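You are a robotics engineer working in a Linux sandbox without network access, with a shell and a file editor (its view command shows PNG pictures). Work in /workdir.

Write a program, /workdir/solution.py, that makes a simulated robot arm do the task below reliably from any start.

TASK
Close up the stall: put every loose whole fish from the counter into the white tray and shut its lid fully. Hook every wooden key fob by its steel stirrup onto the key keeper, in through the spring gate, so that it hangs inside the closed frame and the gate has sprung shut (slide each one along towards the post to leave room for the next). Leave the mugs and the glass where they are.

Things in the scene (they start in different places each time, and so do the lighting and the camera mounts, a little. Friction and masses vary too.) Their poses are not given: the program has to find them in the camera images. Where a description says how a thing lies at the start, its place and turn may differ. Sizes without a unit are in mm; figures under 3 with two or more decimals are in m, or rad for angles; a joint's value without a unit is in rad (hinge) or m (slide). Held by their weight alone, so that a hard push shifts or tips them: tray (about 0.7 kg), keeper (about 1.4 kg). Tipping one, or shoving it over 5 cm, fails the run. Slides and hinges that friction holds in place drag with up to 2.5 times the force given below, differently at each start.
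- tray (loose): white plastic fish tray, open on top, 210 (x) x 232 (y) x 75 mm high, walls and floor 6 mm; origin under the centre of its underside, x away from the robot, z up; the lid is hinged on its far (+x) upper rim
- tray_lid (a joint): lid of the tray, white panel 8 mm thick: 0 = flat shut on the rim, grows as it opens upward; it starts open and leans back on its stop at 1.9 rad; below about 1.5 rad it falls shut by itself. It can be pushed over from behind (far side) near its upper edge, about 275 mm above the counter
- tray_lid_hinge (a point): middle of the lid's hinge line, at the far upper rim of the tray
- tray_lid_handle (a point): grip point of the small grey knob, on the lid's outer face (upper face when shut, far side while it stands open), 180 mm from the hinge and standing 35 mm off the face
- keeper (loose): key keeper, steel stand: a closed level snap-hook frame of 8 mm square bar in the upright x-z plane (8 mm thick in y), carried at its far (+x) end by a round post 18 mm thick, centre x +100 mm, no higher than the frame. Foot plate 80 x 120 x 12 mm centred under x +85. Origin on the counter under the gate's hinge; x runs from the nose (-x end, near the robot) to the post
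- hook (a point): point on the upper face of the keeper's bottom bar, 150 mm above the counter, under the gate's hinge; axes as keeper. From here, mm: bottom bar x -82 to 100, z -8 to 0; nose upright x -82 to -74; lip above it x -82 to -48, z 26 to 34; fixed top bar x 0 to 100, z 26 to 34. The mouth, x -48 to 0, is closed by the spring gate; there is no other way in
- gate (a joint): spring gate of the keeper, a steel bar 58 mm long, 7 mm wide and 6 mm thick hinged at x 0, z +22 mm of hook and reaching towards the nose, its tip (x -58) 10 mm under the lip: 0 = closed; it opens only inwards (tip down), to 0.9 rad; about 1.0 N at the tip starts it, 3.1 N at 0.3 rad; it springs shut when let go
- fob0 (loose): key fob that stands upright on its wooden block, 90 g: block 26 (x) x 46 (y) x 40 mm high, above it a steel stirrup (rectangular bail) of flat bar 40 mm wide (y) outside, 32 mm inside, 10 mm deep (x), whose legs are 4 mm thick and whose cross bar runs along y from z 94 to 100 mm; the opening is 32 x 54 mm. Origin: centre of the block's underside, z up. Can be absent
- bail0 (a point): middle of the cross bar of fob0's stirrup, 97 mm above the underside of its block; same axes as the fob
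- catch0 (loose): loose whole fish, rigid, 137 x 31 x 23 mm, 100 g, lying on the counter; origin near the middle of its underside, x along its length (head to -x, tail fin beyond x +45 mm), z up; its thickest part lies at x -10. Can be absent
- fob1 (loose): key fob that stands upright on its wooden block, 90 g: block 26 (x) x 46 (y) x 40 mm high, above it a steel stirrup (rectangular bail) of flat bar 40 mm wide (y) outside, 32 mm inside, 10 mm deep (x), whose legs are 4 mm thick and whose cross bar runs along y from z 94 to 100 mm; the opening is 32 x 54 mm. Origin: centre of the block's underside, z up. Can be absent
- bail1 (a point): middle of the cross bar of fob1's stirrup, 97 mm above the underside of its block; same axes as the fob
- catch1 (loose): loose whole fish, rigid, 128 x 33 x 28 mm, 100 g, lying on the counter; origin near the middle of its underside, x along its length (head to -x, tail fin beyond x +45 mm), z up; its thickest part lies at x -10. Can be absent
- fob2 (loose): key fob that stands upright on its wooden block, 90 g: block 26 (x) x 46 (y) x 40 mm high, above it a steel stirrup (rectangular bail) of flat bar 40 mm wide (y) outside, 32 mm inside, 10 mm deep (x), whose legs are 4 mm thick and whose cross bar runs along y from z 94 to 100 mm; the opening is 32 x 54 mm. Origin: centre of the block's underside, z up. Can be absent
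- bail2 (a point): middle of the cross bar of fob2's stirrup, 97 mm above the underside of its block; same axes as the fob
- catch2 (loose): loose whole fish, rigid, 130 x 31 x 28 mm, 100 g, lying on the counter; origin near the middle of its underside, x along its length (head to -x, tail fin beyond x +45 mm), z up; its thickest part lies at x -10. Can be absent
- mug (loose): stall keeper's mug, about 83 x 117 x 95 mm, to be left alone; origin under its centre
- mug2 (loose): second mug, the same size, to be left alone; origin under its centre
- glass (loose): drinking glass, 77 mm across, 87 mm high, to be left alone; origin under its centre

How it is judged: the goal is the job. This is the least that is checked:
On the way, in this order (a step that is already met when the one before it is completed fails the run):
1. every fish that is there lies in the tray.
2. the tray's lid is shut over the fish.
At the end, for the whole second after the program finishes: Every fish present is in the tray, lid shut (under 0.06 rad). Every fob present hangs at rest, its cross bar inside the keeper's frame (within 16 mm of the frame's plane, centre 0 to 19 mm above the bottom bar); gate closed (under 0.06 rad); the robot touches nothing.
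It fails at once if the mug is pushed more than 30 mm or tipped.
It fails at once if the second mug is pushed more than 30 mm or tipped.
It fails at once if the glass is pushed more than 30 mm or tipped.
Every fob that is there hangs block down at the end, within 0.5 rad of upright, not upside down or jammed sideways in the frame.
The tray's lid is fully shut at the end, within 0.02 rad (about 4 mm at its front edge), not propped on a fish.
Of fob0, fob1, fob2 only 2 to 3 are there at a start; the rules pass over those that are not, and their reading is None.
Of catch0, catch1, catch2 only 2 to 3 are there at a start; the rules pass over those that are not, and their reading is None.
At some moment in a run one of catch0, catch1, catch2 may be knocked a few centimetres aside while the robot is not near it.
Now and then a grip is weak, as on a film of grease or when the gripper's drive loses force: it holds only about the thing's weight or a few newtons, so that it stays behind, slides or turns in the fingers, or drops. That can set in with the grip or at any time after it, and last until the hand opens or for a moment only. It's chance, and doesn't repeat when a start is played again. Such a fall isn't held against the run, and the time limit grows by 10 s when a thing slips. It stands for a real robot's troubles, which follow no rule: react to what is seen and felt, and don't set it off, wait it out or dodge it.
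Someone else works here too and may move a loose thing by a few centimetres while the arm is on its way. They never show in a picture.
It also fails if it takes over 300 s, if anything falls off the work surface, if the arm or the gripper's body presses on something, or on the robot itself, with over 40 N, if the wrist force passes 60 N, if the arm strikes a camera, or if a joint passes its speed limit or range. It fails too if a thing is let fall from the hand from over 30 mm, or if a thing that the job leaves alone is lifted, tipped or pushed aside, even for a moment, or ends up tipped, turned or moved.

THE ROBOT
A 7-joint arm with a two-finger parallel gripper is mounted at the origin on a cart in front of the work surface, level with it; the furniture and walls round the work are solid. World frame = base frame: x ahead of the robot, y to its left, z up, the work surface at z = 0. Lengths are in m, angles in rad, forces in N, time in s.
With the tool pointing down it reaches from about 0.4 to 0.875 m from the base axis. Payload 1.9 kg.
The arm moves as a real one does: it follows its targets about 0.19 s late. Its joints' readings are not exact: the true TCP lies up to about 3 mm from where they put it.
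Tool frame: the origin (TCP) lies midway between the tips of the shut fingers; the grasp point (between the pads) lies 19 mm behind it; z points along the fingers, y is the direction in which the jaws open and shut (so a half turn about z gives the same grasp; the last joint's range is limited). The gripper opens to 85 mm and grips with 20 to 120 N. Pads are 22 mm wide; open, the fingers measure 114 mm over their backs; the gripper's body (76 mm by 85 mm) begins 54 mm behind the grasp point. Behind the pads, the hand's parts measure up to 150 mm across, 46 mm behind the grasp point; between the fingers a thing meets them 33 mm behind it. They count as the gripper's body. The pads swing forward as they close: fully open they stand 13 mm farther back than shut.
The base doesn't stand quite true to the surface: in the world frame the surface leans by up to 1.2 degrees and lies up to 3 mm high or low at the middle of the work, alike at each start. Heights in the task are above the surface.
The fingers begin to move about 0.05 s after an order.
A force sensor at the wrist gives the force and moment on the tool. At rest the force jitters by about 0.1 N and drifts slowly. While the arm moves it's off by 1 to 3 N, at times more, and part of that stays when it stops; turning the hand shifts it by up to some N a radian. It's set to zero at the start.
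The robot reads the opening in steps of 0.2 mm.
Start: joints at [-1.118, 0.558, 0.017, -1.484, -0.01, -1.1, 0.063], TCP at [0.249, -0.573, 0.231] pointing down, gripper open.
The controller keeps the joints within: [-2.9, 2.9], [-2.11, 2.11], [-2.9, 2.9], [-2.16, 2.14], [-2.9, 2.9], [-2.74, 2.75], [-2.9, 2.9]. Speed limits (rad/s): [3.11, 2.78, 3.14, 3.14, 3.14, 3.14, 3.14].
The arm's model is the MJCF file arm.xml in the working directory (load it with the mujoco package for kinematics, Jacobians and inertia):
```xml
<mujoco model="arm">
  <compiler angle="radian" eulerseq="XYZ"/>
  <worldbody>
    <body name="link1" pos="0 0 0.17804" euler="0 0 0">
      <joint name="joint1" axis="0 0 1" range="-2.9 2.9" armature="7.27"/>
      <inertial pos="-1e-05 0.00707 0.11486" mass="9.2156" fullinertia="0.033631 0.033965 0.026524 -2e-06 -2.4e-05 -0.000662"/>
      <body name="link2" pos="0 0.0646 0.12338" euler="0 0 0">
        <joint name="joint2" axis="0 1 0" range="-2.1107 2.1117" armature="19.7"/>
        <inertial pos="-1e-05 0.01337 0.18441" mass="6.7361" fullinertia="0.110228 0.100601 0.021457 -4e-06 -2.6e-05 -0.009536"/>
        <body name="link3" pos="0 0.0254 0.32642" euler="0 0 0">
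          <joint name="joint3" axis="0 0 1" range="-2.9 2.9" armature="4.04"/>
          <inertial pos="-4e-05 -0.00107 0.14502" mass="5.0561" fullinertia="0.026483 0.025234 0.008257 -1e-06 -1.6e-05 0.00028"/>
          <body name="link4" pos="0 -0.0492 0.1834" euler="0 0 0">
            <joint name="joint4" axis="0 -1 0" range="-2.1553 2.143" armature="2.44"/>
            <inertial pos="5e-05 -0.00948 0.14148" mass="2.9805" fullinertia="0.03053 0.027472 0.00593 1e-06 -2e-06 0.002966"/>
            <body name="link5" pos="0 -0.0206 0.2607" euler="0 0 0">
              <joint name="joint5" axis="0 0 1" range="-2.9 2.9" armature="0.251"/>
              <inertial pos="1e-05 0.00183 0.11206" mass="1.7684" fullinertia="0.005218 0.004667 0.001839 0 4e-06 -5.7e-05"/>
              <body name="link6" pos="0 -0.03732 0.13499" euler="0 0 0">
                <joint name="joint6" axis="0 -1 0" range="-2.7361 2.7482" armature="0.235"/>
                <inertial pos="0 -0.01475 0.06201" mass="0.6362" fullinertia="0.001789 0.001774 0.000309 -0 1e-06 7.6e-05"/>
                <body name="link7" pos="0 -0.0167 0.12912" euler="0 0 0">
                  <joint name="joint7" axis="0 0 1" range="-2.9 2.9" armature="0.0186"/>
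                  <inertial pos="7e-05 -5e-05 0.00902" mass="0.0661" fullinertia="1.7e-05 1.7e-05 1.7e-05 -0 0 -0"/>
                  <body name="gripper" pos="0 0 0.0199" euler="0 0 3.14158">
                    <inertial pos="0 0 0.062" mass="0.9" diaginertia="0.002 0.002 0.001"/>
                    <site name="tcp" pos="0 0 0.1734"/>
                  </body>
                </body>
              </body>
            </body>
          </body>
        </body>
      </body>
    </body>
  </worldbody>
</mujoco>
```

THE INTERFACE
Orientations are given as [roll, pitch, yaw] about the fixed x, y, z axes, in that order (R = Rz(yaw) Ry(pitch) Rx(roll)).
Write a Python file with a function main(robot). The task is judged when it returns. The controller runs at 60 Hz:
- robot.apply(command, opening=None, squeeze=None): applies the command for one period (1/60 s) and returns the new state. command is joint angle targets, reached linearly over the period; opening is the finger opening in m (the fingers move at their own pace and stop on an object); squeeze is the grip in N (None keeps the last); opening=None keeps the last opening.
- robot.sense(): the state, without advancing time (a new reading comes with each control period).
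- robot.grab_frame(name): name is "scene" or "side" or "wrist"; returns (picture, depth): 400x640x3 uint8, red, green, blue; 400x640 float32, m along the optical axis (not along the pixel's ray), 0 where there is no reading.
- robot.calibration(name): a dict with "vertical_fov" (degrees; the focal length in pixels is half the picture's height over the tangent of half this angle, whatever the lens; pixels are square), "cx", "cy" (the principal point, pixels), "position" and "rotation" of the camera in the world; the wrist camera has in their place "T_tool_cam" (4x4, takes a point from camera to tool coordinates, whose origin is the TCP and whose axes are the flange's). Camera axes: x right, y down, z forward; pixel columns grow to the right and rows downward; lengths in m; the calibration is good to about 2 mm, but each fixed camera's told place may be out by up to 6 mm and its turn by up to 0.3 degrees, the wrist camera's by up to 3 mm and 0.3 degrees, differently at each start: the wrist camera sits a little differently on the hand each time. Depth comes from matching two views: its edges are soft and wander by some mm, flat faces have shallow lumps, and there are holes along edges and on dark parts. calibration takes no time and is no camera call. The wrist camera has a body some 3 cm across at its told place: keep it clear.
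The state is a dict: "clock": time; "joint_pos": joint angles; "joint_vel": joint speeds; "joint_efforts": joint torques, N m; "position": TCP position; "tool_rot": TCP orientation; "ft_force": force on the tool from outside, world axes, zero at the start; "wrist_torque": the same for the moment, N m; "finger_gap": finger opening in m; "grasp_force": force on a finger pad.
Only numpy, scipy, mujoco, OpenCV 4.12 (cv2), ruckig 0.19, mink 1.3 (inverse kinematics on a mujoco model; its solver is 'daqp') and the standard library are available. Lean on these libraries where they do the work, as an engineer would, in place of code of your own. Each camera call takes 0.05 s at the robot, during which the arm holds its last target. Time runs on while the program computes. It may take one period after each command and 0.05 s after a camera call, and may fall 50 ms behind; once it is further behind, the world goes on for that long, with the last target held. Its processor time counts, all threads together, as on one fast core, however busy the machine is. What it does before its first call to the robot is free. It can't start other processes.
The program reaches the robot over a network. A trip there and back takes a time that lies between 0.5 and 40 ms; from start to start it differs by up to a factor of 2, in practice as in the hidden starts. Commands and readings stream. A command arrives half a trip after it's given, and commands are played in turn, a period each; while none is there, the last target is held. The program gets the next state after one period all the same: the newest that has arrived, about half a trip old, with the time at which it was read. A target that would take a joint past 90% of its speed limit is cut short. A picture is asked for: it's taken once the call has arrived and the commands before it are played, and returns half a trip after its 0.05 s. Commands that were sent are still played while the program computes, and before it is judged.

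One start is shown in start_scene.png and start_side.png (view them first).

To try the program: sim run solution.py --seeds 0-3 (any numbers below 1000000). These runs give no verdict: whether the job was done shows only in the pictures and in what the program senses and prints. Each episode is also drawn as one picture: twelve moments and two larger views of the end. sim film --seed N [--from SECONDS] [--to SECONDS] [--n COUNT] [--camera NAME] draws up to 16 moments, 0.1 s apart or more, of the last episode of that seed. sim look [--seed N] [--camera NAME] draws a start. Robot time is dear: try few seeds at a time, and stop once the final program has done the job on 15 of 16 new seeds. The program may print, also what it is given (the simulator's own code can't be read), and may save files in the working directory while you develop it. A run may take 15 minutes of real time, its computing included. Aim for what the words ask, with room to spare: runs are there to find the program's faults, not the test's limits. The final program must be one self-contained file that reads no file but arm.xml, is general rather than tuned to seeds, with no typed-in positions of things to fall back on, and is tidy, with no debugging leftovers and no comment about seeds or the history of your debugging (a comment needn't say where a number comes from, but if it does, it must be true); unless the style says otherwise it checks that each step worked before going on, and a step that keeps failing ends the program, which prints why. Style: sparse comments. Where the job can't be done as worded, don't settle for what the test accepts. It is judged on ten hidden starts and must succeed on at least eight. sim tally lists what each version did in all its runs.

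View /workdir/start_scene.png

View /workdir/start_side.png

```bash
cd /workdir; ls -la; cat arm.xml | head -5; sim --help; nproc; python -V
```

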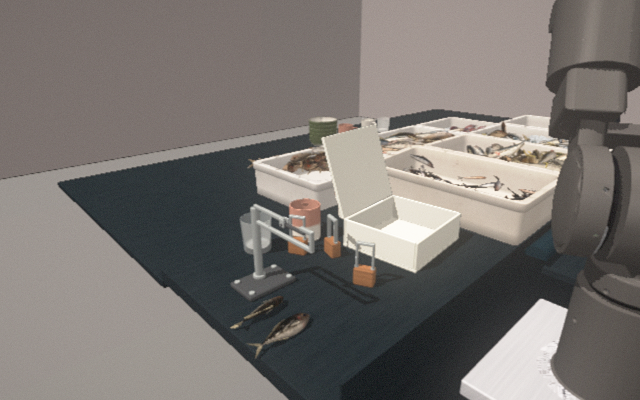

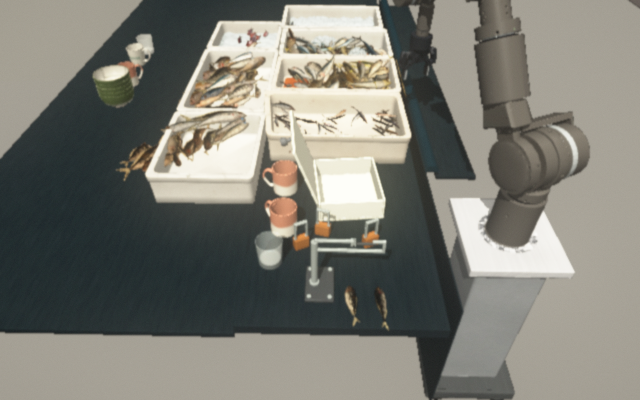

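```text
total 740
drwxr-xr-x  3 agent agent   4096 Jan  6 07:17 .
drwxr-xr-x 23 root  root    4096 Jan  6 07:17 ..
-rw-r--r--  1 agent agent   2421 Jan  1  1970 arm.xml
drwxr-xr-x  2 agent agent   4096 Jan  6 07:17 pics
-rw-r--r--  1 agent agent 404329 Jan  1  1970 start_scene.png
-rw-r--r--  1 agent agent 334741 Jan  1  1970 start_side.png
<mujoco model="arm">
  <compiler angle="radian" eulerseq="XYZ"/>
  <worldbody>
    <body name="link1" pos="0 0 0.17804" euler="0 0 0">
      <joint name="joint1" axis="0 0 1" range="-2.9 2.9" armature="7.27"/>
usage: sim [-h] {run,look,film,tally} ...

positional arguments:
  {run,look,film,tally}

options:
  -h, --help            show this help message and exit
4
Python 3.13.15
```

```bash
cd /workdir; for c in run look film tally; do sim $c --help; done; for s in 1 2 3 4 5 6; do sim look --seed $s --camera side; done; ls pics
```

```text
usage: sim run [-h] [--seeds SEEDS] [--film] program

positional arguments:
  program

options:
  -h, --help     show this help message and exit
  --seeds SEEDS
  --film
usage: sim look [-h] [--seed SEED] [--camera CAMERA]

options:
  -h, --help       show this help message and exit
  --seed SEED
  --camera CAMERA
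usage: sim film [-h] [--seed SEED] [--from START] [--to STOP] [--n N]
                [--camera CAMERA]

options:
  -h, --help       show this help message and exit
  --seed SEED
  --from START
  --to STOP
  --n N
  --camera CAMERA
usage: sim tally [-h] [program]

positional arguments:
  program

options:
  -h, --help  show this help message and exit
picture: /workdir/pics/look_1.png
picture: /workdir/pics/look_2.png
picture: /workdir/pics/look_3.png
picture: /workdir/pics/look_4.png
picture: /workdir/pics/look_5.png
picture: /workdir/pics/look_6.png
look_1.png
look_2.png
look_3.png
look_4.png
look_5.png
look_6.png
```

```bash
cd /workdir; python -c "
import cv2,numpy as np
im=[cv2.imread(f'pics/look_{i}.png') for i in range(1,7)]
print(im[0].shape)
cv2.imwrite('pics/m.png',np.vstack([np.hstack(im[i:i+2]) for i in (0,2,4)]))"
```

View /workdir/pics/m.png

```text
(400, 640, 3)
```

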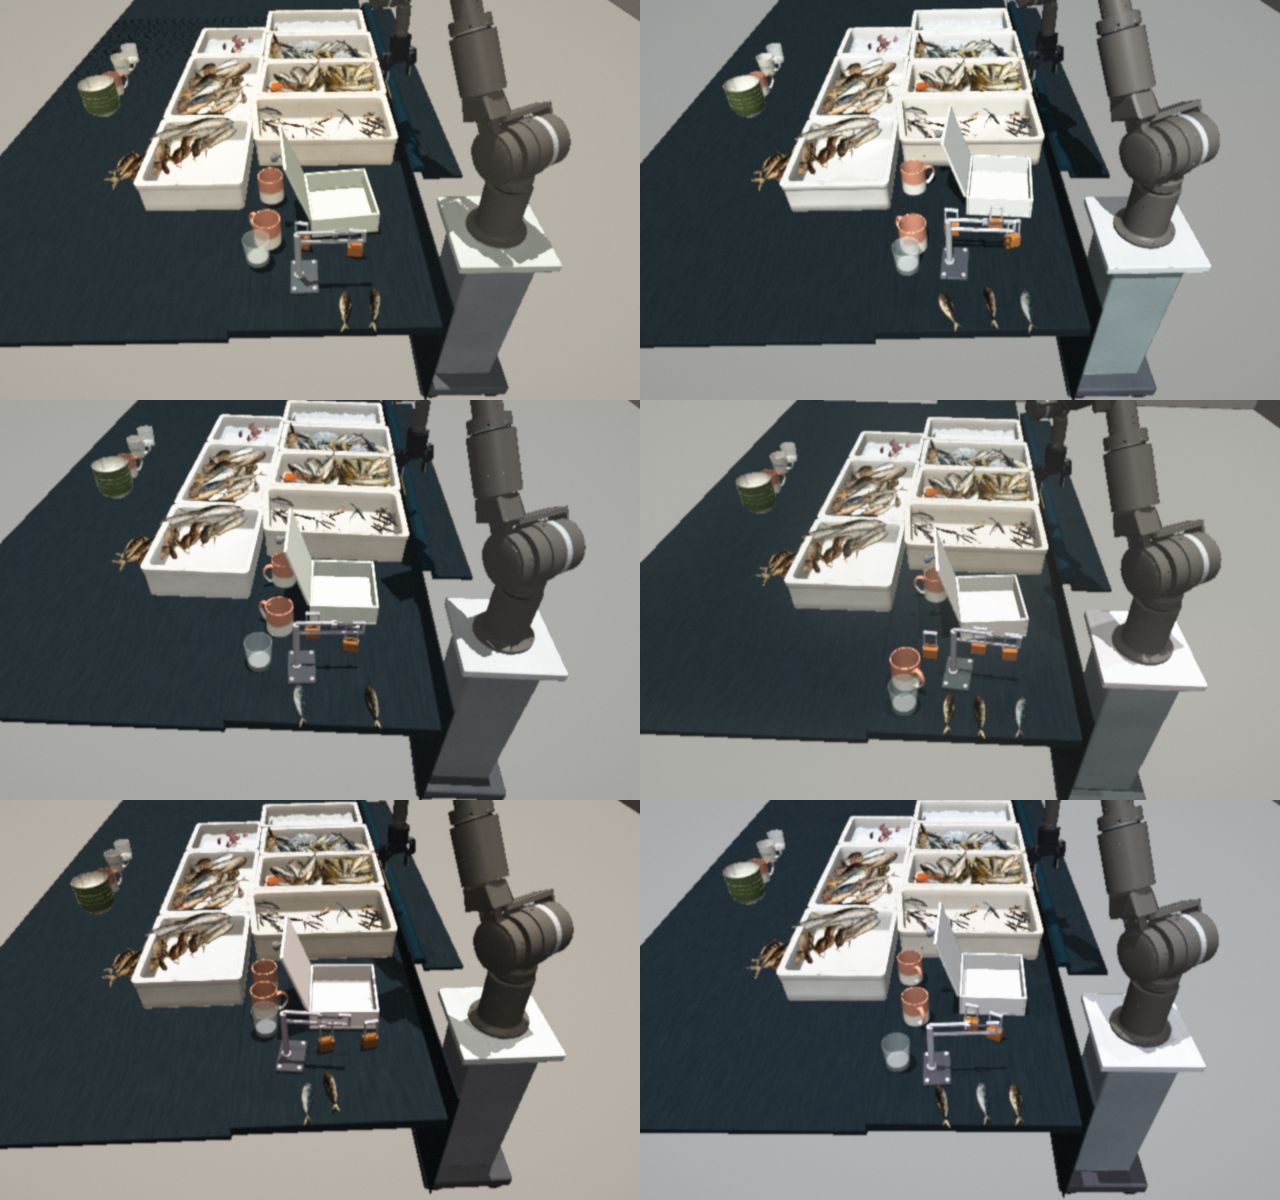

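```bash
cd /workdir; mkdir -p dev data; cat > dev/cap0.py <<'E'
import numpy as np, pickle
def main(robot):
    s=robot.sense(); print(s)
    d={}
    for n in ('scene','side','wrist'):
        c=robot.calibration(n); print(n,c)
        d[n]=(robot.grab_frame(n),c)
    pickle.dump((s,d),open('data/cap0.pkl','wb'))
E
sim run dev/cap0.py --seeds 0; ls data
```

```text
seed 0: ran (1.47 s)
  peaks (forces smoothed over 0.04 s; joint_speed as a share of its limit): {'wrist_N': 0.16, 'joint_speed': 0.0}
  printed:
    {'clock': 0.0, 'joint_pos': array([-1.11779496,  0.55886782,  0.01740743, -1.484826  , -0.01020526,
           -1.09960399,  0.06260556]), 'joint_vel': array([-0.00087881, -0.00261464, -0.00068903, -0.00067745,  0.00022412,
            0.00016967, -0.00021326]), 'joint_efforts': array([-3.80066784e-01, -7.70029376e+01, -2.59870355e+00,  1.48696666e+01,
           -7.31480332e-01, -2.77639893e-02,  2.81990009e-02]), 'position': array([ 0.24895564, -0.57291656,  0.23041002]), 'tool_rot': array([-3.14155007e+00,  1.62109857e-03, -1.16097801e+00]), 'ft_force': array([0., 0., 0.]), 'wrist_torque': array([-0.00147841, -0.00095629, -0.00222376]), 'grasp_force': 0.0, 'finger_gap': 0.085306}
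    scene {'vertical_fov': 52.038515032274844, 'cx': 323.9470796798928, 'cy': 199.73726352861954, 'position': array([-0.05642798,  0.65525971,  0.46704303]), 'rotation': array([-1.91023863,  0.03098047, -2.38271762])}
    side {'vertical_fov': 46.56206671526103, 'cx': 316.38579413253547, 'cy': 199.97214614508005, 'position': array([0.54840241, 1.05265379, 1.00917125]), 'rotation': array([-2.262485  ,  0.02315261,  3.13946707])}
    wrist {'vertical_fov': 71.4904814718856, 'cx': 318.3685377464278, 'cy': 196.31416269266649, 'T_tool_cam': array([[ 1.89843974e-04, -9.59767500e-01, -2.80795852e-01,
             7.05034346e-02],
           [ 9.99999691e-01,  3.96321435e-04, -6.78544627e-04,
            -9.00707196e-03],
           [ 7.62530495e-04, -2.80795636e-01,  9.59767279e-01,
            -1.42108262e-01],
           [ 0.00000000e+00,  0.00000000e+00,  0.00000000e+00,
             1.00000000e+00]])}
1 run
cap0.pkl
```

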